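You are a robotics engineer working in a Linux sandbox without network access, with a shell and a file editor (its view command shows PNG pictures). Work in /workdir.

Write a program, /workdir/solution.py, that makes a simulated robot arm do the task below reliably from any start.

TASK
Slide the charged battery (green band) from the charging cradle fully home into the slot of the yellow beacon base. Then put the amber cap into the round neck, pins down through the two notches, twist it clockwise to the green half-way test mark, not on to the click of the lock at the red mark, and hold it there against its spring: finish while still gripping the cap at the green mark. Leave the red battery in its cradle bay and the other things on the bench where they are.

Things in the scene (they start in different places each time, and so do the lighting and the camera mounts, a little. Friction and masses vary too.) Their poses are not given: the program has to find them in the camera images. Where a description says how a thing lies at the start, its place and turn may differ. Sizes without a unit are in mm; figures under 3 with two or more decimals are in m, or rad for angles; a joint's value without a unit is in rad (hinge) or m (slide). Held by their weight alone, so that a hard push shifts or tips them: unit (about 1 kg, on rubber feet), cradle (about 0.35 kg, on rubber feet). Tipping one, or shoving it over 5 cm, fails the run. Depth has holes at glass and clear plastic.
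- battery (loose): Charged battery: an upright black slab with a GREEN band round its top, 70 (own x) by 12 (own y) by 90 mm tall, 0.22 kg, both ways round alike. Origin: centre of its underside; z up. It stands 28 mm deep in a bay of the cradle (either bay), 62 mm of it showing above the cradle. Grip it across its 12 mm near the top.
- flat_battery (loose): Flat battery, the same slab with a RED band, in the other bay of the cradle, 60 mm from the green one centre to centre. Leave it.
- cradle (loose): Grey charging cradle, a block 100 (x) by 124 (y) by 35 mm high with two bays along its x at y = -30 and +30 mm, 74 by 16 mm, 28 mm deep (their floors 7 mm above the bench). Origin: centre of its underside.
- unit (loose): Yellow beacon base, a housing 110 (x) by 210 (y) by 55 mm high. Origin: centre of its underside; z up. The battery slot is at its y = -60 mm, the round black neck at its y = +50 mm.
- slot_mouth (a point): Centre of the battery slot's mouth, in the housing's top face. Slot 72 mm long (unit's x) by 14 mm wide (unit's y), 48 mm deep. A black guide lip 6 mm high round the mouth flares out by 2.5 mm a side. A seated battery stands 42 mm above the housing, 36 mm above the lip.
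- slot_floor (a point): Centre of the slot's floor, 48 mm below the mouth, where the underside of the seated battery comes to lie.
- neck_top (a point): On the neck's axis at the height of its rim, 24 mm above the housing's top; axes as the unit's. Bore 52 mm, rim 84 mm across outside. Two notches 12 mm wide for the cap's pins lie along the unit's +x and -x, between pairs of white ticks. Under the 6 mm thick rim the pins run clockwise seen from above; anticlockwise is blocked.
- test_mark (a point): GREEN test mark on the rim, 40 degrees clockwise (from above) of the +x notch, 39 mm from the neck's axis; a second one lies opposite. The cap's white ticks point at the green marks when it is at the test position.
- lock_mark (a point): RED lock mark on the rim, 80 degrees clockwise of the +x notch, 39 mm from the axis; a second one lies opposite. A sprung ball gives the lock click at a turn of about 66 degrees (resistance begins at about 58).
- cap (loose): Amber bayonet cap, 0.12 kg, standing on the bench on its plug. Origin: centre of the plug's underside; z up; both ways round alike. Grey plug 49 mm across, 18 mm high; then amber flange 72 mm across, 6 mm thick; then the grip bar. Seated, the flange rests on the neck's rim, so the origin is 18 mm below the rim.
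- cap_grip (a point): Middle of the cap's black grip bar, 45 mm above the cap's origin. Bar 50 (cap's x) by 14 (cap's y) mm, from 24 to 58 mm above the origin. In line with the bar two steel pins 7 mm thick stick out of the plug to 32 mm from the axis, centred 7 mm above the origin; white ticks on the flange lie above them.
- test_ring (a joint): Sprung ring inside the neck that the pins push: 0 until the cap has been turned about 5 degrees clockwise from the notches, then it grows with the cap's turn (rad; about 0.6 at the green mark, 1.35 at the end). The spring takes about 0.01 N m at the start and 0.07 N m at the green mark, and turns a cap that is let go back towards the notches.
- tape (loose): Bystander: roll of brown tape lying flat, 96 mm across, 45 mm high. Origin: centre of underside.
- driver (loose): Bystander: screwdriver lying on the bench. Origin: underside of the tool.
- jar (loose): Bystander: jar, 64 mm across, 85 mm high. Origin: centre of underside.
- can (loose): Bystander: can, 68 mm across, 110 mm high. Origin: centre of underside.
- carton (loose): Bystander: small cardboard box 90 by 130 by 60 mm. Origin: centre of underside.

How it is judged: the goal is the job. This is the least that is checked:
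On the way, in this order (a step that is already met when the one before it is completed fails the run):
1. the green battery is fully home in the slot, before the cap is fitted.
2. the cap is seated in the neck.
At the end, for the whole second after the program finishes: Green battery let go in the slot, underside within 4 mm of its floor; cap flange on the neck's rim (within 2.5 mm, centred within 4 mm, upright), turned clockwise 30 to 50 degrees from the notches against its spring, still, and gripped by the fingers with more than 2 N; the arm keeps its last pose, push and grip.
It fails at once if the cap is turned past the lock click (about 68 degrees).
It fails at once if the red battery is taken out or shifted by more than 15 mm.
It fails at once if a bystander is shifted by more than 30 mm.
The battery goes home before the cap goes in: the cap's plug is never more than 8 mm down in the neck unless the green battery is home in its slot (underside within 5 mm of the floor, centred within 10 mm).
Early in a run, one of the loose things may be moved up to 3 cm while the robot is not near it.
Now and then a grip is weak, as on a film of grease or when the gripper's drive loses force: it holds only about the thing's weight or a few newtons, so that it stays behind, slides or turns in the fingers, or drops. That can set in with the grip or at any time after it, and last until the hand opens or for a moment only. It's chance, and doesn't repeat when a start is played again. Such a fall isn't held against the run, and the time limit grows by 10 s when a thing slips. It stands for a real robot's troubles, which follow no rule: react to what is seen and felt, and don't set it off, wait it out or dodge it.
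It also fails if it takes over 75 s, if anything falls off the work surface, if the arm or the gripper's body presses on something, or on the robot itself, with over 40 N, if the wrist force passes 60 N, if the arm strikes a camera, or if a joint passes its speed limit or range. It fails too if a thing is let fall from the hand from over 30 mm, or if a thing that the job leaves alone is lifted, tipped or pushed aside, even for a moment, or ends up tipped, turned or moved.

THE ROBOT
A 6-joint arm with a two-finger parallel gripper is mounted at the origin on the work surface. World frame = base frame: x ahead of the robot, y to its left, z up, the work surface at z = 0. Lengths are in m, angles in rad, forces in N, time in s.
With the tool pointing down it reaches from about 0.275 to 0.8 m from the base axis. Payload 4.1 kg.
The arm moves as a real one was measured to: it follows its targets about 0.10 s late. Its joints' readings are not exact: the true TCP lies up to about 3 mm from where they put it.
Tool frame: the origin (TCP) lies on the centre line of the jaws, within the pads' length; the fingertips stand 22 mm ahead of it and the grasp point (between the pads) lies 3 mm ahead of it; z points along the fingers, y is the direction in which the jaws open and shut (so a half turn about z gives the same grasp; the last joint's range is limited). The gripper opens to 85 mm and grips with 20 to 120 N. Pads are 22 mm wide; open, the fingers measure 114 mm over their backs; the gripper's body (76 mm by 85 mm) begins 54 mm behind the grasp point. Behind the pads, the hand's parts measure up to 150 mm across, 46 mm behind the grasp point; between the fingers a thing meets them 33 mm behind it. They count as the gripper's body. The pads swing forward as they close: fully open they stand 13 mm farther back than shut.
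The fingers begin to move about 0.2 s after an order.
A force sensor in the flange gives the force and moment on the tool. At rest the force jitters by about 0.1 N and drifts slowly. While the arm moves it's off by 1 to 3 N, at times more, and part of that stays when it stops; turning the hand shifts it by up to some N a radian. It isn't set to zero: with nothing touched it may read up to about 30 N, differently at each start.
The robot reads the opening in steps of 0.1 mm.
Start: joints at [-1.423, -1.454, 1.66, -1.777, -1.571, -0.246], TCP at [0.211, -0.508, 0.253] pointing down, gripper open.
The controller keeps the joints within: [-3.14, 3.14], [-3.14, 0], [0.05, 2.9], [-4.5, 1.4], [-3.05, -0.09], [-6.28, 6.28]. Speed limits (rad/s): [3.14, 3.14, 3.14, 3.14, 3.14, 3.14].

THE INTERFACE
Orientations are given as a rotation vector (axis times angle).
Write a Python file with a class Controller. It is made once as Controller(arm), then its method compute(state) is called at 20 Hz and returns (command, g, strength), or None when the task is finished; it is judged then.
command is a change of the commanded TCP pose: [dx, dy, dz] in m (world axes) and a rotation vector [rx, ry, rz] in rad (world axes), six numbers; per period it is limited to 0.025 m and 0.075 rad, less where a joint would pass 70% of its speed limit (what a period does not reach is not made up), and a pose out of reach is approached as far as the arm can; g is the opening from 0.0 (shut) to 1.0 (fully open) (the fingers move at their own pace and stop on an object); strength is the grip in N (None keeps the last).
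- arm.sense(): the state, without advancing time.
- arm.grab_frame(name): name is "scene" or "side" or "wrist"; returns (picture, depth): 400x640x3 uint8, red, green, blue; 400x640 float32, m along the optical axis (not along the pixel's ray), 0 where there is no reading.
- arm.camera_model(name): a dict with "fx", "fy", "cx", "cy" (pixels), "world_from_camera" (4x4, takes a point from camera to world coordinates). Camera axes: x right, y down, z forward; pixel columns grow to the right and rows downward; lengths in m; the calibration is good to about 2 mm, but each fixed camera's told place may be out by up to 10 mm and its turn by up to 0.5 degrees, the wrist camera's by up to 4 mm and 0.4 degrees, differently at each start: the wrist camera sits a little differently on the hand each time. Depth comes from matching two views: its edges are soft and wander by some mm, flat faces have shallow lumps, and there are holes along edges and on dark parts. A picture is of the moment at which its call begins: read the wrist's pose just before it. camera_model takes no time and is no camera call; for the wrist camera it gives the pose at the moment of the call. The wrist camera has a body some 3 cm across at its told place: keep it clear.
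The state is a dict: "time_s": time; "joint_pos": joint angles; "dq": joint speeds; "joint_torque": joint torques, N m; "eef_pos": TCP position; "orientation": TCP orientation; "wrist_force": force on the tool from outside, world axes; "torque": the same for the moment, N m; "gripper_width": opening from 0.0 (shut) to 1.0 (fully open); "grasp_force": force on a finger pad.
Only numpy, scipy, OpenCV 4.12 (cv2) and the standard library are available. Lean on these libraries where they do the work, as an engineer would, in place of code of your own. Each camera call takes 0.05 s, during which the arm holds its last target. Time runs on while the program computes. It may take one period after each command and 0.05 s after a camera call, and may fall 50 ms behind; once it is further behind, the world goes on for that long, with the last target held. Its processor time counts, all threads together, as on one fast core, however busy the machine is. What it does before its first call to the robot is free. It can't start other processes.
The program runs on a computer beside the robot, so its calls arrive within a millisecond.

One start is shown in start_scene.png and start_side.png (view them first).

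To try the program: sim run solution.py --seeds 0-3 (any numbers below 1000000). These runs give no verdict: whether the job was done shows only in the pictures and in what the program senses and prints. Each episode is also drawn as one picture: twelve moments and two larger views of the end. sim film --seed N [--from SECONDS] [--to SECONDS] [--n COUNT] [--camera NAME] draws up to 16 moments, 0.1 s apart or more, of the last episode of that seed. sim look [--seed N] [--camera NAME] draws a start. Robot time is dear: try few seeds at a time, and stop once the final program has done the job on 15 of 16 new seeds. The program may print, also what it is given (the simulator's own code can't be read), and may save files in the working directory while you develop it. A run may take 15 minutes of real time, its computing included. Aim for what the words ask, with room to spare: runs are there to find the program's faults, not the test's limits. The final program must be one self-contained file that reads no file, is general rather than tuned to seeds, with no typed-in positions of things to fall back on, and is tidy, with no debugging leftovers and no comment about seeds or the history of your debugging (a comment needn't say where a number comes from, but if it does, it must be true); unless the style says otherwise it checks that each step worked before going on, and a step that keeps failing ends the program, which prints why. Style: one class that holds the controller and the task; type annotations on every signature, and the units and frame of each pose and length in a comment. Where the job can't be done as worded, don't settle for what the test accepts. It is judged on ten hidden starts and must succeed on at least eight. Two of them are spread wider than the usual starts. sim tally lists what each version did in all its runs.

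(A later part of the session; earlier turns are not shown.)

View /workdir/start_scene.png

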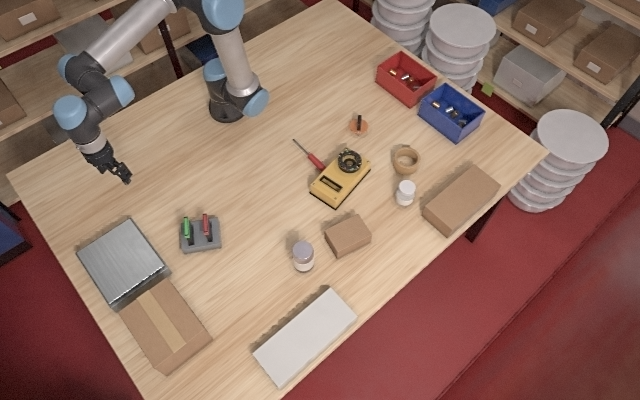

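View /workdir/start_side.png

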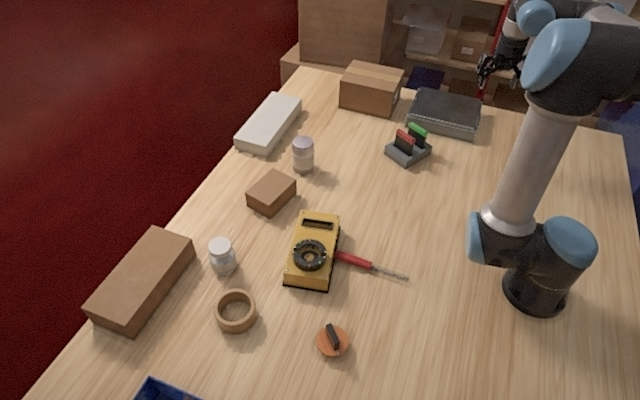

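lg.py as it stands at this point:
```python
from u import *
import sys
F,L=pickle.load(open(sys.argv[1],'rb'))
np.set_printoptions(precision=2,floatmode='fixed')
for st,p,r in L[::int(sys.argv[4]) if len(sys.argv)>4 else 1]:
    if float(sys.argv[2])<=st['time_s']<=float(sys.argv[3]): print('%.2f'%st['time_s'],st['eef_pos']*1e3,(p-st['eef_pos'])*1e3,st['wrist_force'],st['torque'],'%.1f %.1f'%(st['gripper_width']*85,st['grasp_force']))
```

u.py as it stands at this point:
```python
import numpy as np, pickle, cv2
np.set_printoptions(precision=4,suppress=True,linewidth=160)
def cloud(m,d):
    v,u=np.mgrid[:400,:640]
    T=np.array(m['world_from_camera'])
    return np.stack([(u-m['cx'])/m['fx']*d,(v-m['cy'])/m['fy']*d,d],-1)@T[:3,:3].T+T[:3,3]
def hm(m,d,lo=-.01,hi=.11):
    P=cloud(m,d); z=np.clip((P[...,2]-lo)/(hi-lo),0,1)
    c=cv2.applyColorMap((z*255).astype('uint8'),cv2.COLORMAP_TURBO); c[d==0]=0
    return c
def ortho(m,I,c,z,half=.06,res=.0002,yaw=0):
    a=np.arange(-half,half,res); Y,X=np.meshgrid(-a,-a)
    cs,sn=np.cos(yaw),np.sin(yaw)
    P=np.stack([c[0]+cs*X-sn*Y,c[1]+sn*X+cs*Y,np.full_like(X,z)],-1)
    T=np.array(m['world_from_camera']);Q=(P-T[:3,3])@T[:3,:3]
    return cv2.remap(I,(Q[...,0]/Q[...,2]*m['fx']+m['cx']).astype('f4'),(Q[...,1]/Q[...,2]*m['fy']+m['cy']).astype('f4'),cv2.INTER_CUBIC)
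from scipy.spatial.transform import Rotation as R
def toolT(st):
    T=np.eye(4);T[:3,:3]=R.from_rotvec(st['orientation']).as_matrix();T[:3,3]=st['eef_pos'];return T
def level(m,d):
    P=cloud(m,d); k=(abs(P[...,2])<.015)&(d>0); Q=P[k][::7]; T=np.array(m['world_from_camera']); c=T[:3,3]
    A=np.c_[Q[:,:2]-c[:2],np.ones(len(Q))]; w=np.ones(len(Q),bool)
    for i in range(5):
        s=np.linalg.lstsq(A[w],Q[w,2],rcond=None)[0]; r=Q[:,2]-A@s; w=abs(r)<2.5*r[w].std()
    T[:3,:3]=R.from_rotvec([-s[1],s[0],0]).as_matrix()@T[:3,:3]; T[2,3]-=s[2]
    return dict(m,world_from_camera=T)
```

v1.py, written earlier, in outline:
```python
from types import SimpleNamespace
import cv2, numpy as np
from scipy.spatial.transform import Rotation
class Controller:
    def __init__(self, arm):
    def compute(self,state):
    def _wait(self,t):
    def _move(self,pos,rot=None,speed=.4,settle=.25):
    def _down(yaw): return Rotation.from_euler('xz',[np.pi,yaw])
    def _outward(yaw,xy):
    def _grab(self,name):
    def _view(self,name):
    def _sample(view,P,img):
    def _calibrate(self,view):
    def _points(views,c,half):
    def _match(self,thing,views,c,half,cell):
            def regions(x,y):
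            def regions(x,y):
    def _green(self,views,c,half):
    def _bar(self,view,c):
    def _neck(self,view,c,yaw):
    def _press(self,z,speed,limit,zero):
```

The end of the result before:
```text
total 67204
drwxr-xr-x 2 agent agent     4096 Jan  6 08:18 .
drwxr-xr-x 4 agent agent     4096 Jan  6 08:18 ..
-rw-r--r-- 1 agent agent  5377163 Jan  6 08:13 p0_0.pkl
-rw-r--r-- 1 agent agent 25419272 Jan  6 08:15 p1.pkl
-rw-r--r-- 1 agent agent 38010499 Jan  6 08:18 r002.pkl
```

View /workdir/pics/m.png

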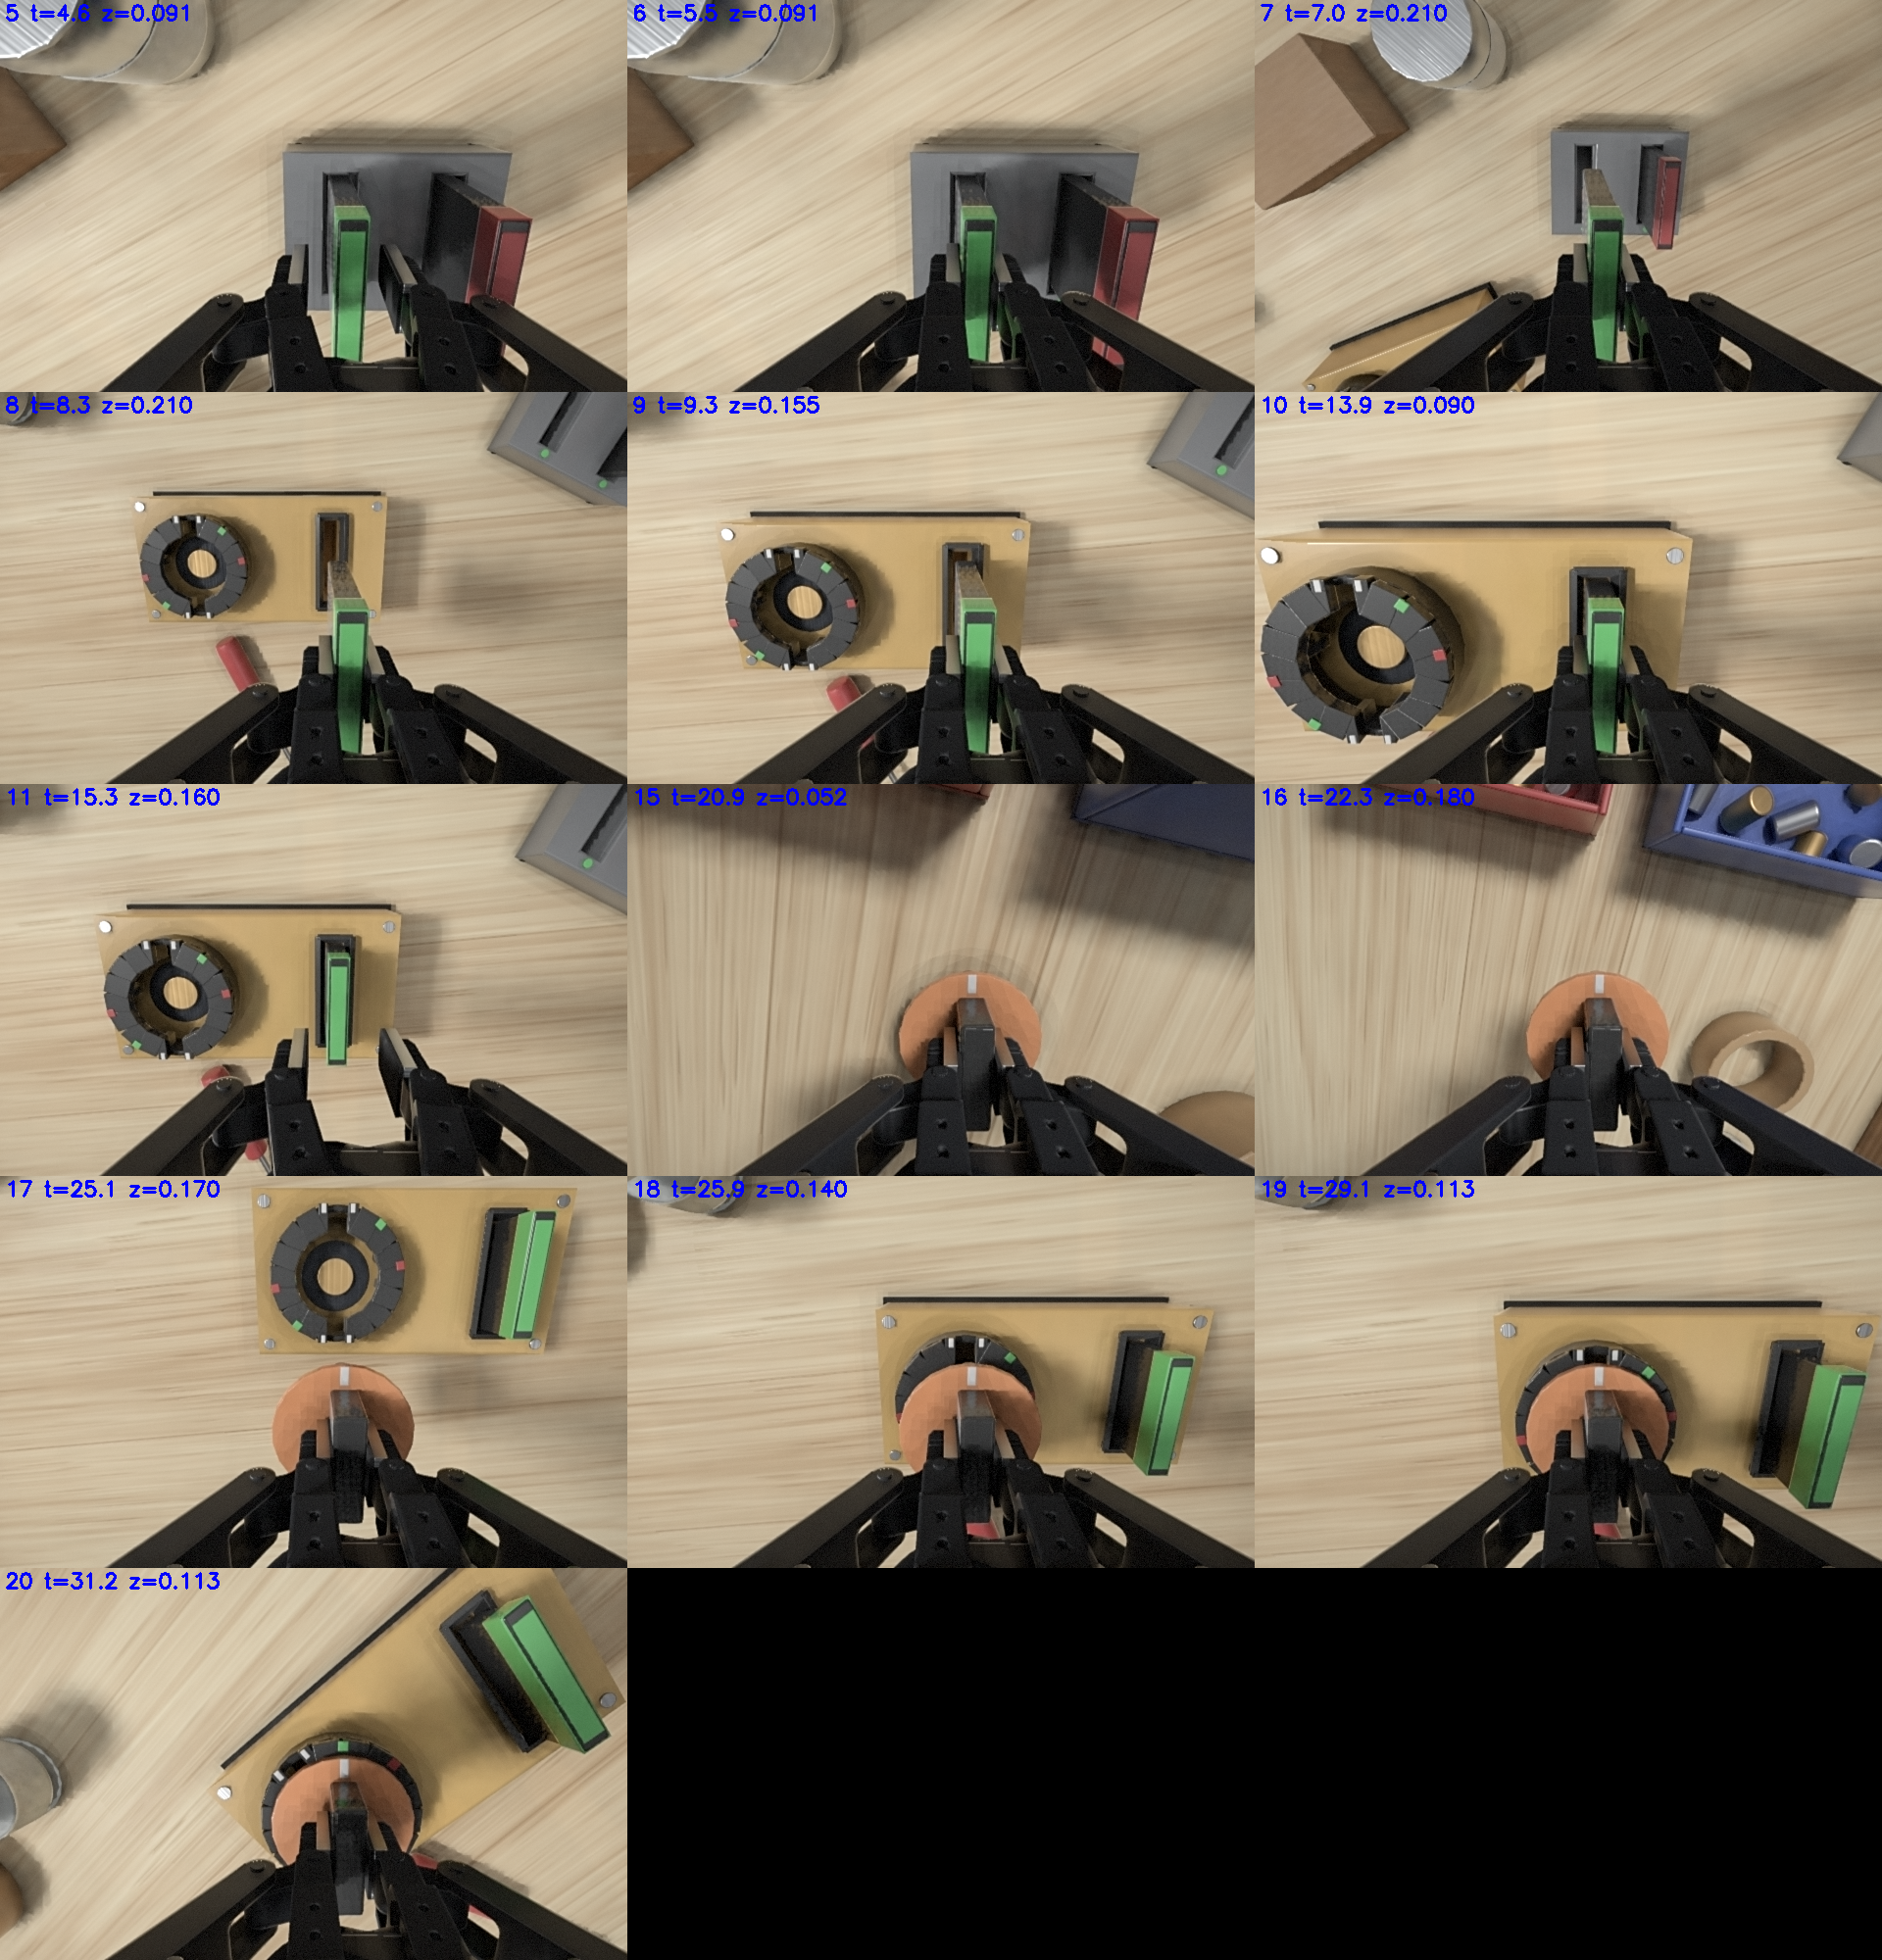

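```bash
cd /workdir; python3 lg.py d/r002.pkl 4.6 6.4 2;echo;  python3 lg.py d/r002.pkl 9.7 13 3; python3 lg.py d/r002.pkl 13 14.5; echo; python3 lg.py d/r002.pkl 20 21.4 2; python3 lg.py d/r002.pkl 25.9 28.4 3;python3 lg.py d/r002.pkl 28.4 31.5
python3 - <<'E'
from u import *
import v1
F,L=pickle.load(open('d/r002.pkl','rb'))
C=v1.Controller(None)
def V(i):
    f=F[i]; C._grab=lambda n:(f[4],f[1],f[2],f[3]); return C._view(f[0])
rows=[]
for i in (0,1):
    v=V(i); z=v.xyz[...,2]; r,g,b=cv2.split(v.rgb); lum=v.rgb.mean(-1)
    M=np.dstack([(abs(z-.077)<.013)&(lum<.7),(abs(z-.055)<.011),(g>1.25*b)&(lum>.4)]).astype('u1')*255
    rows.append(np.hstack([F[i][2][...,::-1],hm(F[i][1],F[i][3]),M]))
cv2.imwrite('pics/m.png',np.vstack(rows))
E
```

View /workdir/pics/m.png

```text
4.70 [ 622.75 -230.15   91.04] [ 0.02  0.02 -0.04] [ 0.56 -0.41 -7.25] [ 0.11 -0.06  0.01] 34.0 0.0
4.80 [ 622.77 -230.15   91.04] [-0.00  0.01 -0.04] [ 0.66 -0.35 -7.20] [ 0.11 -0.06  0.03] 34.0 0.0
4.90 [ 622.75 -230.15   90.99] [0.02 0.01 0.01] [ 0.59 -0.30 -7.53] [ 0.10 -0.07  0.01] 28.1 0.0
5.00 [ 622.76 -230.14   91.03] [ 0.01  0.01 -0.03] [ 0.80 -0.22 -7.42] [ 0.09 -0.07  0.02] 13.3 0.0
5.10 [ 622.81 -230.22   91.15] [-0.04  0.09 -0.15] [ 0.72 -0.51 -6.35] [ 0.11 -0.02  0.01] 11.1 59.4
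5.20 [ 622.82 -230.17   91.13] [-0.05  0.04 -0.13] [ 0.63 -0.15 -6.48] [ 0.11 -0.03  0.01] 11.1 59.4
5.30 [ 622.81 -230.19   91.14] [-0.04  0.06 -0.14] [ 0.61 -0.37 -6.36] [ 0.09 -0.01  0.02] 11.1 59.4
5.40 [ 622.82 -230.17   91.16] [-0.05  0.04 -0.16] [ 0.59 -0.53 -6.27] [ 0.09 -0.02  0.01] 11.1 59.4
5.55 [ 622.80 -230.19   91.17] [-0.03  0.06  1.70] [ 0.83 -0.82 -7.05] [ 0.08 -0.07  0.00] 11.1 59.4
5.65 [ 622.61 -230.04   91.87] [ 0.16 -0.09  6.49] [  0.49  -0.33 -10.56] [ 0.10 -0.04 -0.01] 11.1 58.9
5.75 [ 622.57 -230.04   95.78] [ 0.20 -0.10 11.35] [  0.08  -1.54 -11.00] [ 0.12 -0.07 -0.01] 11.1 58.9
5.85 [ 622.58 -230.03  103.13] [ 0.19 -0.10 15.49] [ -0.27  -1.51 -10.94] [ 0.11 -0.09 -0.00] 11.1 58.9
5.95 [ 622.62 -230.07  113.49] [ 0.15 -0.06 18.63] [ -0.06  -0.87 -11.61] [ 0.13 -0.10  0.02] 11.1 58.9
6.05 [ 622.64 -230.09  126.08] [ 0.13 -0.04 20.68] [ -1.24  -0.63 -10.07] [ 0.11 -0.09  0.01] 11.1 58.9
6.15 [ 622.71 -230.11  140.29] [ 0.06 -0.02 21.36] [  0.10  -0.15 -10.92] [ 0.12 -0.07  0.01] 11.1 58.9
6.25 [ 622.73 -230.12  155.05] [ 0.05 -0.01 20.78] [  0.18  -1.89 -10.69] [ 0.13 -0.08  0.02] 11.1 58.9
6.35 [ 622.78 -230.14  169.58] [-0.00  0.00 18.85] [ -0.41  -0.11 -10.50] [ 0.12 -0.09  0.01] 11.1 58.9

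9.77 [512.61 -21.81 151.56] [ 0.10 -0.03 -1.36] [-0.67 -0.65 -9.69] [ 0.14 -0.04 -0.00] 11.1 59.0
9.92 [512.61 -21.81 149.96] [ 0.10 -0.02 -1.56] [ -0.78  -1.06 -10.66] [ 0.13 -0.04 -0.01] 11.1 59.0
10.07 [512.60 -21.83 148.16] [ 0.11  0.00 -1.56] [ -0.56  -0.65 -10.11] [ 0.14 -0.04 -0.02] 11.1 59.0
10.22 [512.59 -21.82 146.36] [ 0.12 -0.01 -1.56] [ -0.22  -0.58 -10.34] [ 0.12 -0.05  0.00] 11.1 59.0
10.37 [512.59 -21.80 144.55] [ 0.11 -0.03 -1.55] [ -0.35  -0.68 -10.38] [ 0.14 -0.05  0.00] 11.1 59.0
10.52 [512.59 -21.80 142.75] [ 0.12 -0.03 -1.55] [ -0.43  -0.42 -10.54] [ 0.14 -0.02 -0.02] 11.1 59.0
10.67 [512.58 -21.80 140.94] [ 0.12 -0.03 -1.54] [  0.13  -0.02 -10.36] [ 0.13 -0.03 -0.01] 11.1 59.0
10.82 [512.64 -21.82 139.20] [ 0.07 -0.01 -1.60] [ 0.71 -0.89 -9.57] [ 0.12 -0.23  0.00] 11.1 59.0
10.97 [512.96 -21.90 137.81] [-0.25  0.07 -2.01] [ 1.30 -0.88 -9.93] [ 0.01 -0.58  0.01] 11.1 59.0
11.12 [513.10 -21.86 136.04] [-0.40  0.03 -2.94] [ 3.26 -0.01 -8.43] [ 0.26 -1.25  0.00] 11.1 59.2
11.27 [513.11 -21.87 133.04] [-0.40  0.04 -4.44] [ 3.81  0.04 -8.24] [ 0.21 -1.31  0.01] 11.1 59.2
11.42 [513.11 -21.85 128.64] [-0.40  0.02 -4.54] [ 4.15 -0.09 -8.00] [ 0.18 -1.38  0.02] 11.1 59.2
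11.57 [513.15 -21.85 124.15] [-0.44  0.01 -4.55] [ 3.83 -0.25 -9.01] [ 0.18 -1.45 -0.00] 11.1 59.2
11.72 [513.17 -21.86 119.69] [-0.46  0.02 -4.59] [ 5.03 -0.34 -8.06] [ 0.18 -1.47  0.01] 11.1 59.2
11.87 [513.19 -21.89 115.20] [-0.49  0.05 -4.60] [ 5.18 -0.27 -8.04] [ 0.15 -1.54  0.01] 11.1 59.2
12.02 [513.21 -21.90 110.72] [-0.50  0.07 -4.62] [ 5.20 -0.47 -8.23] [ 0.13 -1.59  0.03] 11.1 59.2
12.17 [513.22 -21.92 106.22] [-0.52  0.08 -4.62] [ 5.44  0.31 -8.92] [ 0.12 -1.63  0.01] 11.1 59.2
12.32 [513.31 -21.93 101.80] [-0.60  0.09 -3.60] [ 5.65 -0.69 -8.01] [ 0.12 -1.67  0.01] 11.1 59.2
12.47 [513.26 -21.93  98.65] [-0.56  0.10 -1.65] [ 5.76 -0.92 -8.00] [ 0.11 -1.75  0.01] 11.1 59.2
12.62 [513.28 -21.92  97.34] [-0.58  0.08 -1.54] [ 5.74 -0.75 -7.99] [ 0.11 -1.72  0.01] 11.1 59.2
12.77 [513.30 -21.91  96.15] [-0.59  0.08 -1.55] [ 5.72 -0.60 -7.79] [ 0.10 -1.74  0.02] 11.1 59.2
12.92 [513.30 -21.92  94.95] [-0.60  0.09 -1.55] [ 5.26 -0.83 -7.72] [ 0.10 -1.75 -0.00] 11.1 59.3
13.02 [513.32 -21.94  94.18] [-0.61  0.11 -1.58] [ 5.66 -0.75 -7.95] [ 0.10 -1.73  0.01] 11.1 59.3
13.07 [513.30 -21.91  93.76] [-0.59  0.08 -1.56] [ 6.10 -0.57 -8.35] [ 0.09 -1.76  0.02] 11.1 59.3
13.12 [513.31 -21.95  93.37] [-0.60  0.12 -1.57] [ 5.84 -0.68 -7.99] [ 0.10 -1.76  0.01] 11.1 59.3
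13.17 [513.33 -21.93  92.97] [-0.62  0.10 -1.57] [ 5.77 -0.81 -7.41] [ 0.10 -1.75  0.02] 11.1 59.3
13.22 [513.32 -21.91  92.57] [-0.61  0.07 -1.57] [ 5.62 -0.81 -8.06] [ 0.10 -1.77  0.00] 11.1 59.3
13.27 [513.31 -21.92  92.17] [-0.60  0.09 -1.57] [ 5.58 -0.35 -7.76] [ 0.10 -1.77 -0.01] 11.1 59.3
13.32 [513.32 -21.92  91.76] [-0.61  0.08 -1.56] [ 5.95 -0.37 -7.69] [ 0.11 -1.76  0.01] 11.1 59.3
13.37 [513.33 -21.93  91.38] [-0.63  0.09 -1.58] [ 5.79 -0.65 -7.79] [ 0.10 -1.77  0.01] 11.1 59.3
13.42 [513.34 -21.94  90.98] [-0.63  0.10 -1.58] [ 5.60 -1.13 -7.77] [ 0.09 -1.78  0.01] 11.1 59.3
13.47 [513.32 -21.93  90.58] [-0.61  0.10 -1.58] [ 5.49 -0.81 -7.74] [ 0.10 -1.79  0.00] 11.1 59.3
13.52 [513.45 -21.98  90.34] [-0.74  0.14 -1.74] [ 4.06 -0.15  0.36] [ 0.31 -1.21 -0.01] 11.1 60.4
13.57 [513.60 -21.98  90.24] [-0.89  0.15 -1.64] [0.81 0.89 7.55] [ 0.54 -0.32  0.01] 11.1 61.6
13.62 [513.67 -22.01  90.17] [-0.96  0.17 -1.57] [-1.92  1.39 14.14] [0.75 0.61 0.02] 11.1 62.6
13.67 [513.68 -22.01  90.14] [-0.97  0.17 -1.54] [-2.72  1.58 15.42] [0.79 0.90 0.00] 11.1 62.8
13.72 [513.69 -22.02  90.15] [-0.98  0.18 -1.55] [-2.81  1.50 15.50] [0.79 0.95 0.02] 11.1 62.8
13.77 [513.68 -21.97  90.13] [-0.97  0.14 -1.53] [-2.89  1.74 15.01] [0.81 0.97 0.01] 11.1 62.8
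13.82 [513.68 -22.00  90.14] [-0.97  0.16 -1.54] [-2.83  1.48 15.43] [0.79 0.95 0.01] 11.1 62.8
13.87 [513.70 -21.99  90.15] [-0.99  0.15 -1.55] [-2.71  1.62 15.14] [0.81 0.94 0.02] 11.1 62.8
13.97 [513.71 -22.00  90.15] [-1.00  0.16 -1.55] [-2.86  1.57 15.33] [0.80 0.96 0.01] 11.1 62.8
14.02 [513.69 -22.01  90.15] [-0.99  0.18 -1.55] [-2.94  1.41 15.17] [0.80 0.95 0.02] 11.1 62.8
14.07 [513.68 -22.01  90.14] [-0.97  0.17 -1.54] [-2.80  1.54 15.15] [0.78 0.96 0.01] 11.1 62.8
14.12 [513.70 -22.00  90.16] [-0.99  0.16 -1.56] [-2.96  1.65 14.93] [0.81 0.96 0.00] 11.1 62.8
14.17 [513.09 -21.91  89.39] [-0.39  0.08 -0.79] [ 0.62 -0.66 -7.98] [0.14 0.02 0.02] 17.0 0.0
14.22 [512.75 -21.86  88.85] [-0.04  0.03 -0.25] [ 0.07 -0.20 -8.39] [ 0.14 -0.01  0.00] 24.3 0.0
14.27 [512.69 -21.85  88.68] [ 0.02  0.02 -0.08] [ 0.03 -0.12 -8.15] [ 0.14 -0.02 -0.00] 31.8 0.0
14.32 [512.69 -21.85  88.64] [ 0.02  0.01 -0.04] [ 0.21  0.05 -7.97] [ 0.13 -0.03 -0.00] 34.0 0.0
14.37 [512.70 -21.85  88.64] [ 0.00  0.01 -0.04] [ 0.16 -0.08 -8.33] [ 0.15 -0.04  0.01] 34.0 0.0
14.42 [512.71 -21.85  88.63] [ 0.00  0.01 -0.03] [ 0.36 -0.11 -8.24] [ 0.14 -0.02  0.03] 34.0 0.0
14.47 [512.71 -21.84  88.62] [ 0.00  0.00 -0.02] [ 0.00 -0.04 -8.03] [ 0.13 -0.01 -0.01] 34.0 0.0

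20.02 [498.00 437.96  51.99] [0.04 0.06 0.01] [-3.26  0.19 -8.70] [-0.02  0.10  0.00] 34.0 0.0
20.17 [498.03 438.00  52.03] [ 0.01  0.02 -0.03] [-3.32 -0.21 -8.62] [0.00 0.12 0.00] 34.0 0.0
20.27 [498.02 438.01  52.00] [0.02 0.01 0.00] [-3.31  0.14 -8.91] [0.00 0.09 0.01] 34.0 0.0
20.37 [498.03 438.01  52.03] [ 0.01  0.01 -0.03] [-3.46  0.10 -8.82] [0.01 0.10 0.01] 28.1 0.0
20.47 [498.05 438.03  52.03] [-0.01 -0.00 -0.03] [-8.49 -1.22  5.11] [-0.22  0.90  0.00] 13.5 24.9
20.57 [498.08 438.09  52.18] [-0.04 -0.07 -0.18] [-3.38 -0.07 -7.31] [0.01 0.11 0.01] 13.1 60.0
20.67 [498.11 438.07  52.19] [-0.07 -0.05 -0.19] [-3.34 -0.13 -7.31] [0.02 0.11 0.00] 13.1 60.0
20.77 [498.13 438.07  52.21] [-0.09 -0.05 -0.21] [-3.16  0.03 -7.31] [ 0.03  0.11 -0.01] 13.1 60.0
20.87 [498.11 438.07  52.19] [-0.07 -0.05 -0.19] [-3.31 -0.17 -7.22] [ 0.02  0.11 -0.01] 13.1 60.0
21.02 [498.13 438.05  52.22] [-0.08 -0.03  2.62] [-2.56  0.48 -8.53] [ 0.08 -0.04  0.01] 13.1 59.9
21.12 [497.89 437.91  53.50] [0.15 0.11 9.62] [-3.41 -0.06 -9.97] [0.01 0.10 0.00] 13.1 59.5
21.22 [497.84 437.89  59.45] [ 0.20  0.13 16.65] [ -3.98   0.65 -10.06] [0.00 0.09 0.01] 13.1 59.5
21.32 [497.87 437.91  70.41] [ 0.17  0.11 22.20] [-3.46  0.69 -9.90] [-0.00  0.10  0.01] 13.1 59.5
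25.92 [522.95  87.68 139.86] [ 0.14  0.01 -0.36] [ 0.11 -0.44 -8.93] [ 0.14 -0.03 -0.01] 13.1 59.5
26.12 [523.05  87.68 139.32] [ 0.04  0.01 -1.32] [-0.08 -0.97 -8.88] [ 0.13 -0.02  0.01] 13.1 59.5
26.27 [523.00  87.70 137.84] [ 0.08 -0.01 -1.34] [-0.80 -0.73 -9.41] [ 0.14 -0.05 -0.01] 13.1 59.5
26.42 [523.03  87.69 136.37] [ 0.05  0.01 -1.37] [-0.64 -0.33 -9.22] [ 0.15 -0.02 -0.02] 13.1 59.5
26.57 [523.00  87.69 134.85] [ 0.08  0.00 -1.35] [-0.77 -1.73 -9.62] [ 0.15 -0.03 -0.01] 13.1 59.5
26.72 [523.02  87.68 133.37] [ 0.06  0.01 -1.37] [-0.88 -1.55 -9.18] [ 0.15 -0.05 -0.02] 13.1 59.5
26.87 [523.03  87.68 131.86] [ 0.06  0.01 -1.36] [-0.88 -1.16 -8.73] [ 0.13 -0.04 -0.01] 13.1 59.5
27.02 [523.05  87.70 130.38] [ 0.03 -0.01 -1.38] [-0.45 -0.70 -9.20] [ 0.18 -0.14 -0.01] 13.1 59.5
27.17 [523.09  87.70 128.92] [-0.01 -0.01 -1.42] [ 0.28 -0.54 -8.80] [ 0.21 -0.22 -0.01] 13.1 59.5
27.32 [523.10  87.70 127.41] [-0.02 -0.01 -1.41] [ 0.11 -0.08 -8.63] [ 0.23 -0.25 -0.00] 13.1 59.5
27.47 [523.11  87.72 125.94] [-0.03 -0.03 -1.44] [ 0.15 -0.82 -8.63] [ 0.24 -0.27 -0.00] 13.1 59.5
27.62 [523.11  87.73 124.44] [-0.02 -0.04 -1.44] [ 0.11 -0.39 -8.68] [ 0.25 -0.27 -0.01] 13.1 59.5
27.77 [523.13  87.70 122.94] [-0.05 -0.01 -1.44] [ 0.50 -0.04 -8.67] [ 0.24 -0.27  0.00] 13.1 59.5
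27.92 [523.11  87.72 121.45] [-0.03 -0.03 -1.45] [ 0.26 -0.05 -8.62] [ 0.24 -0.28 -0.00] 13.1 59.5
28.07 [523.13  87.71 119.95] [-0.05 -0.01 -1.45] [ 0.92  0.13 -8.74] [ 0.23 -0.28  0.00] 13.1 59.5
28.22 [523.11  87.72 118.45] [-0.03 -0.03 -1.45] [ 0.70 -0.16 -8.45] [ 0.25 -0.30 -0.01] 13.1 59.5
28.37 [523.14  87.71 116.96] [-0.05 -0.02 -1.46] [ 1.10 -0.38 -8.27] [ 0.25 -0.30 -0.01] 13.1 59.5
28.42 [523.12  87.72 116.44] [-0.04 -0.03 -1.44] [ 0.62 -0.01 -8.37] [ 0.25 -0.29 -0.00] 13.1 59.5
28.47 [523.15  87.71 115.97] [-0.07 -0.02 -1.47] [ 1.02 -0.22 -8.91] [ 0.25 -0.28 -0.01] 13.1 59.5
28.52 [523.12  87.69 115.44] [-0.04  0.00 -1.44] [ 1.26 -0.27 -8.74] [ 0.26 -0.29  0.01] 13.1 59.5
28.57 [523.14  87.71 114.95] [-0.05 -0.01 -1.45] [ 1.11 -0.46 -8.70] [ 0.26 -0.29  0.00] 13.1 59.5
28.62 [523.14  87.70 114.45] [-0.06 -0.01 -1.45] [ 1.19 -0.12 -8.72] [ 0.26 -0.30 -0.00] 13.1 59.5
28.67 [523.12  87.71 113.94] [-0.04 -0.02 -1.44] [ 1.40 -0.32 -8.42] [ 0.25 -0.30  0.02] 13.1 59.5
28.72 [523.13  87.72 113.45] [-0.05 -0.03 -1.45] [ 1.75 -0.78 -8.64] [ 0.26 -0.29  0.01] 13.1 59.5
28.77 [523.16  87.70 112.97] [-0.08 -0.01 -1.47] [-0.36 -1.05 -2.09] [0.23 0.13 0.02] 13.1 60.5
28.82 [523.31  87.70 112.81] [-0.22 -0.00 -1.31] [-3.19 -0.90  5.75] [0.35 1.00 0.03] 13.1 61.6
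28.87 [523.48  87.68 112.75] [-0.40  0.01 -1.25] [-4.86 -0.58 11.54] [0.40 1.61 0.00] 13.1 62.3
28.92 [523.59  87.69 112.76] [-0.51  0.01 -1.26] [-5.82 -0.57 12.52] [0.39 1.73 0.00] 13.1 62.4
28.97 [523.61  87.68 112.75] [-0.53  0.01 -1.25] [-5.82 -0.63 12.41] [ 0.39  1.73 -0.00] 13.1 62.4
29.02 [523.63  87.68 112.76] [-0.55  0.01 -1.26] [-5.96 -0.43 12.25] [ 0.40  1.71 -0.01] 13.1 62.4
29.07 [523.62  87.70 112.74] [-0.54 -0.01 -1.24] [-5.68 -0.48 12.42] [0.40 1.72 0.01] 13.1 62.4
29.12 [523.62  87.70 112.76] [-0.54 -0.01 -0.76] [-5.55 -0.50 12.21] [ 0.39  1.71 -0.00] 13.1 62.4
29.22 [523.62  87.69 112.77] [-0.54  0.01 -0.27] [-4.89 -0.76 10.86] [0.37 1.56 0.00] 13.1 62.4
29.27 [523.55  87.69 112.84] [-0.47  0.00 -0.34] [-2.54 -0.77  4.41] [0.34 0.80 0.01] 13.1 61.7
29.32 [523.48  87.69 112.94] [-0.40  0.00 -0.44] [ 0.16 -0.37 -1.61] [0.36 0.03 0.01] 13.1 60.6
29.37 [523.45  87.72 112.96] [-0.36 -0.03 -0.46] [ 1.03 -0.07 -3.02] [ 0.33 -0.24 -0.00] 13.1 60.4
29.42 [523.47  87.67 112.98] [-0.38  0.02 -0.48] [ 1.10 -0.19 -3.11] [ 0.35 -0.32 -0.04] 13.1 60.4
29.47 [523.47  87.69 113.00] [-0.38  0.01 -0.50] [ 1.33 -0.22 -2.90] [ 0.32 -0.37 -0.04] 13.1 60.4
29.52 [523.46  87.70 112.99] [-0.38 -0.01 -0.49] [ 1.12 -0.16 -3.12] [ 0.35 -0.36 -0.04] 13.1 60.4
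29.57 [523.47  87.70 112.99] [-0.39 -0.01 -0.49] [ 0.93 -0.09 -2.95] [ 0.31 -0.28 -0.02] 13.1 60.4
29.62 [523.43  87.67 112.97] [-0.35  0.02 -0.47] [ 0.01 -0.62 -2.12] [0.24 0.04 0.02] 13.1 60.4
29.67 [523.36  87.69 112.97] [-0.28  0.01 -0.47] [-1.54 -0.94 -1.20] [0.23 0.32 0.05] 13.1 60.6
29.72 [523.32  87.67 112.96] [-0.24  0.02 -0.46] [-2.22 -0.38 -1.06] [0.26 0.42 0.06] 13.1 60.6
29.77 [523.29  87.68 112.95] [-0.21  0.01 -0.45] [-2.87 -0.75 -1.35] [0.29 0.46 0.06] 13.1 60.7
29.82 [523.31  87.68 112.97] [-0.23  0.02 -0.47] [-2.36 -0.64 -1.72] [0.32 0.44 0.08] 13.1 60.7
29.87 [523.29  87.73 112.94] [-0.21 -0.03 -0.44] [-2.63 -0.81 -1.96] [0.48 0.40 0.12] 13.1 60.6
29.92 [523.31  87.78 112.98] [-0.23 -0.08 -0.48] [-2.24 -0.70 -2.72] [0.53 0.36 0.10] 13.1 60.6
29.97 [523.29  87.79 112.93] [-0.21 -0.09 -0.43] [-2.42 -0.48 -0.90] [0.59 0.34 0.10] 13.1 60.6
30.02 [523.30  87.84 112.95] [-0.22 -0.14 -0.45] [-2.03 -0.75 -1.76] [0.66 0.30 0.10] 13.1 60.6
30.07 [523.31  87.83 112.97] [-0.23 -0.13 -0.47] [-0.27  0.36 -2.43] [0.72 0.28 0.14] 13.1 60.6
30.12 [523.33  87.85 112.96] [-0.24 -0.16 -0.46] [-0.94  0.06 -1.56] [0.79 0.23 0.15] 13.1 60.6
30.17 [523.32  87.86 112.96] [-0.23 -0.17 -0.46] [-1.88  1.29 -1.59] [0.82 0.17 0.12] 13.1 60.6
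30.22 [523.34  87.90 112.97] [-0.25 -0.20 -0.47] [-1.27  1.34 -2.01] [0.88 0.15 0.13] 13.1 60.6
30.27 [523.34  87.90 112.96] [-0.25 -0.20 -0.46] [-1.24  0.39 -1.68] [0.89 0.11 0.14] 13.1 60.6
30.32 [523.34  87.90 112.96] [-0.25 -0.21 -0.46] [-0.41  0.48 -2.16] [0.90 0.11 0.14] 13.1 60.6
30.37 [523.35  87.92 112.98] [-0.27 -0.23 -0.48] [-0.56  0.51 -1.98] [0.92 0.09 0.15] 13.1 60.6
30.42 [523.34  87.92 112.98] [-0.26 -0.23 -0.48] [-0.76  0.48 -2.12] [0.92 0.08 0.16] 13.1 60.6
30.47 [523.32  87.95 112.95] [-0.24 -0.26 -0.45] [-1.17 -0.09 -2.20] [0.94 0.06 0.16] 13.1 60.6
30.52 [523.34  87.93 112.97] [-0.26 -0.24 -0.47] [-0.91  0.51 -2.19] [0.92 0.06 0.15] 13.1 60.6
30.57 [523.36  87.93 112.96] [-0.28 -0.24 -0.46] [-0.78  0.12 -2.78] [0.93 0.06 0.15] 13.1 60.6
30.62 [523.35  87.93 112.97] [-0.27 -0.24 -0.47] [-1.26  0.35 -2.41] [0.93 0.06 0.15] 13.1 60.6
30.67 [523.34  87.94 112.97] [-0.26 -0.24 -0.47] [-1.06  0.38 -2.08] [0.95 0.07 0.13] 13.1 60.6
30.72 [523.35  87.94 112.98] [-0.27 -0.25 -0.48] [-1.14  0.13 -2.31] [0.92 0.06 0.16] 13.1 60.6
30.77 [523.34  87.95 112.98] [-0.26 -0.26 -0.48] [-0.86  0.36 -2.16] [0.95 0.06 0.15] 13.1 60.6
30.82 [523.34  87.94 112.96] [-0.26 -0.24 -0.46] [-0.84  0.29 -2.18] [0.92 0.06 0.16] 13.1 60.6
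30.87 [523.34  87.92 112.96] [-0.25 -0.23 -0.46] [-1.02  0.34 -2.33] [0.92 0.06 0.16] 13.1 60.6
30.92 [523.35  87.94 112.99] [-0.26 -0.25 -0.49] [-0.83  0.30 -2.43] [0.93 0.05 0.15] 13.1 60.6
30.97 [523.35  87.94 112.97] [-0.27 -0.25 -0.47] [-1.07  0.17 -2.37] [0.92 0.05 0.17] 13.1 60.6
31.02 [523.34  87.93 112.96] [-0.25 -0.24 -0.46] [-0.75  0.30 -2.31] [0.93 0.06 0.16] 13.1 60.6
31.07 [523.36  87.94 112.98] [-0.27 -0.24 -0.48] [-1.02  0.35 -2.48] [0.94 0.07 0.17] 13.1 60.6
31.12 [523.34  87.92 112.96] [-0.26 -0.22 -0.46] [-0.74  0.27 -2.24] [0.92 0.07 0.15] 13.1 60.6
31.17 [523.34  87.93 112.96] [-0.26 -0.24 -0.46] [-0.83  0.28 -2.36] [0.94 0.07 0.16] 13.1 60.6
31.22 [523.35  87.94 112.97] [-0.26 -0.25 -0.47] [-1.16  0.43 -2.33] [0.91 0.07 0.16] 13.1 60.6
```

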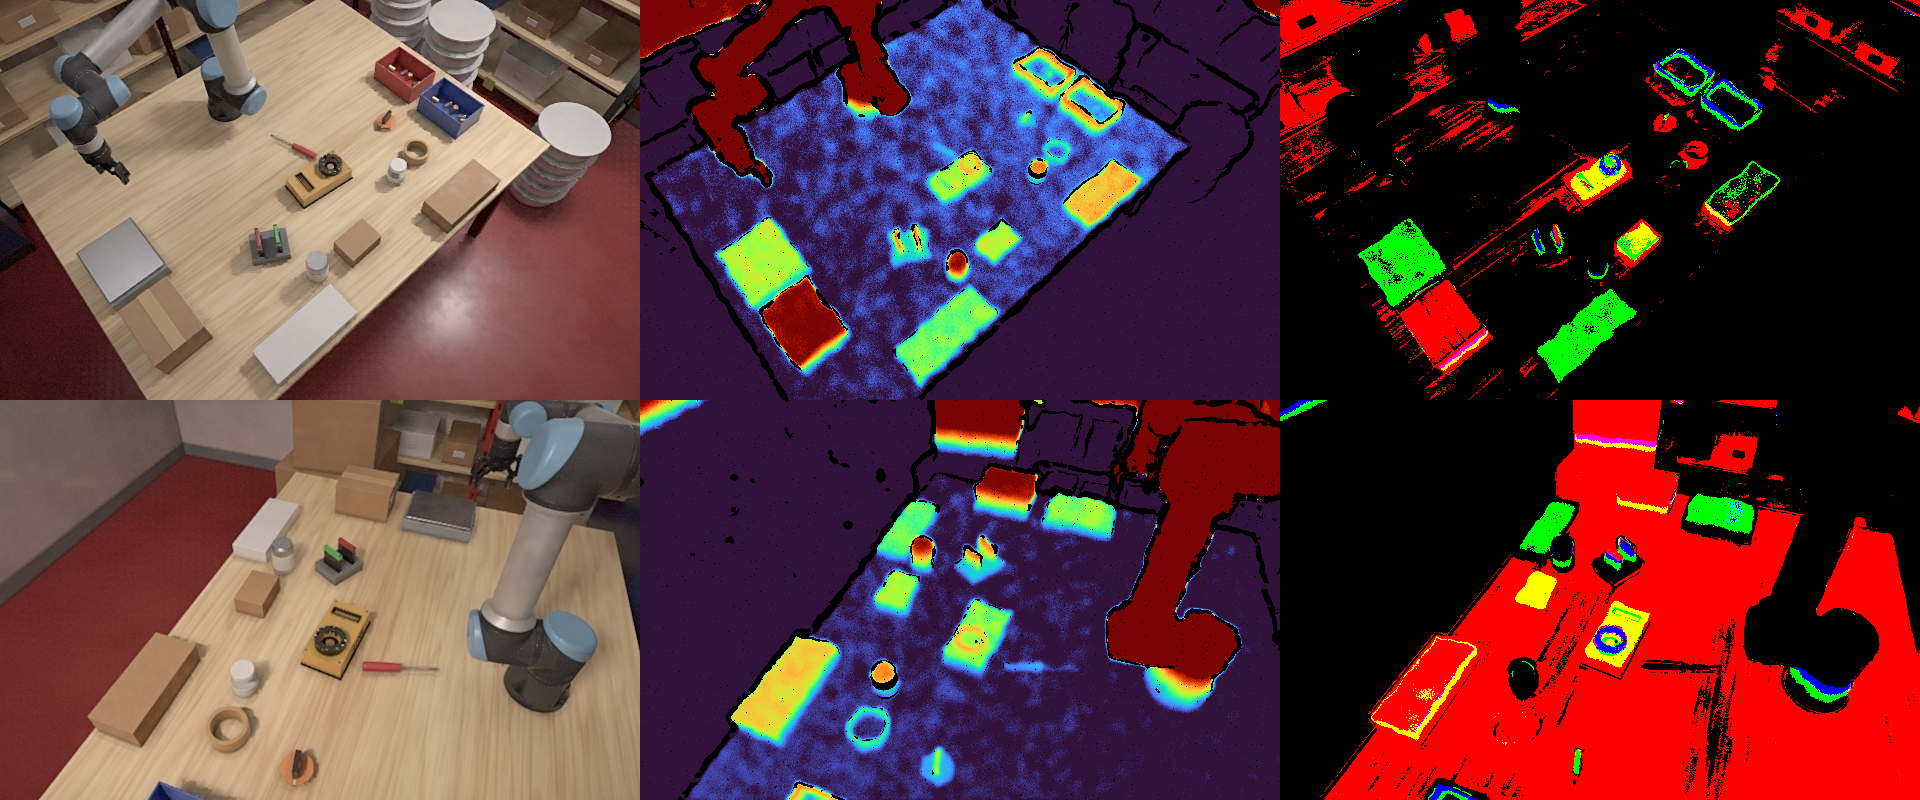

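```bash
cd /workdir; python3 - <<'E'
from u import *
import v1
F,L=pickle.load(open('d/r002.pkl','rb'))
C=v1.Controller(None)
def V(i):
    f=F[i]; C._grab=lambda n:(f[4],f[1],f[2],f[3]); return C._view(f[0])
W=((.53,0),(.33,.6))
for i in (0,1):
    v=V(i);C._match('unit',[v],*W,.005);C._match('cap',[v],*W,.005);C._green([v],*W)
C._calibrate(V(2))
im=np.full((1300,1800,3),255,'u1')
for j,i in enumerate((7,9,16)):
    v=V(i); k=np.isfinite(v.xyz[...,2]); P=v.tool.inv().apply(v.xyz[k]-v.tcp)*1e3; col=F[i][2][k]
    m=(abs(P[:,1])<3)&(abs(P[:,0])<50)&(P[:,2]<95)
    for (x,y,z),c in zip(P[m],col[m]): cv2.circle(im,(int(j*600+300+6*x),int(150+6*z)),1,tuple(int(a) for a in c[::-1]))
    for a in range(-40,50,10): cv2.line(im,(j*600+300+6*a,0),(j*600+300+6*a,20),(0,0,0))
    k=m&(abs(P[:,0])<20)&(P[:,2]<10)&(P[:,2]>-20); top=np.median(P[k,2]); print(i,'top',top,np.polyfit(P[k,0],P[k,2],1),v.tcp[2]-top/1e3)
    if i==16: top+=34
    a=np.arange(-.05,.05,.1/600);Y,X=np.meshgrid(a,-a)
    Q=v.tool.apply(np.c_[X.ravel(),Y.ravel(),X.ravel()*0+top/1e3]).reshape(*X.shape,3)+v.tcp
    O=C._sample(v,Q,F[i][2])[:600,:600,::-1].copy()
    for a in range(-40,50,10): cv2.line(O,(290,300+6*a),(295,300+6*a),(255,0,0));cv2.line(O,(300+6*a,300),(300+6*a,305),(255,0,0))
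    im[700:,j*600:j*600+600]=O
cv2.imwrite('pics/m.png',im)
for i in (8,9,11,17):
    v=V(i);C._neck(v,np.array([.524,.0876]),-.103); z=v.xyz[...,2]; d=np.hypot(v.xyz[...,0]-.524,v.xyz[...,1]-.0876); print(v.origin-v.tcp,np.median(z[(d>.03)&(d<.038)]))
E
```

View /workdir/pics/m.png

```text
unit (0.4478541612625122, array([0.5075, 0.0425]), np.float64(6.178465552059927))
cap (0.5998575091362, array([0.4775, 0.4175]), np.float64(1.9198621771937625))
green 23 [ 0.6155 -0.2282] [0.0078 0.0453] 0.083422124
unit (0.5335444211959839, array([0.5775, 0.0875]), np.float64(1.5707963267948966))
cap (0.9121657013893127, array([0.4975, 0.4075]), np.float64(1.9198621771937625))
green 35 [ 0.6284 -0.2212] [0.0145 0.0493] 0.088963374
eye [np.float64(0.008141588581499732), np.float64(0.007841290734071043)] [np.float64(-0.04245567141406599), np.float64(0.042436492674860604)] [ 0.003  0.    -0.   ]
7 top -6.012790295257572 [ 0.0049 -6.0613] 0.21582190526458644
9 top -6.880214848917337 [ 0.0051 -6.9537] 0.16172168316114238
16 top -5.076787945425851 [-0.0021 -5.0732] 0.1850087205543355
neck [0.5236 0.0875] -5.833932102794157 6 0.0004903618724509327
[0.0765 0.0054 0.1178] 0.079010785
neck [0.524  0.0876] -5.9152903900589475 8 0.0006981855361780569
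[0.0766 0.0056 0.1179] 0.078902476
neck [0.524  0.0876] -5.91667913123594 8 0.0006780108938119591
[0.0765 0.0055 0.1179] 0.0789037
neck [0.5231 0.0877] -5.923923250244712 8 0.0006926071178704358
[0.0765 0.0055 0.118 ] 0.07898822
```

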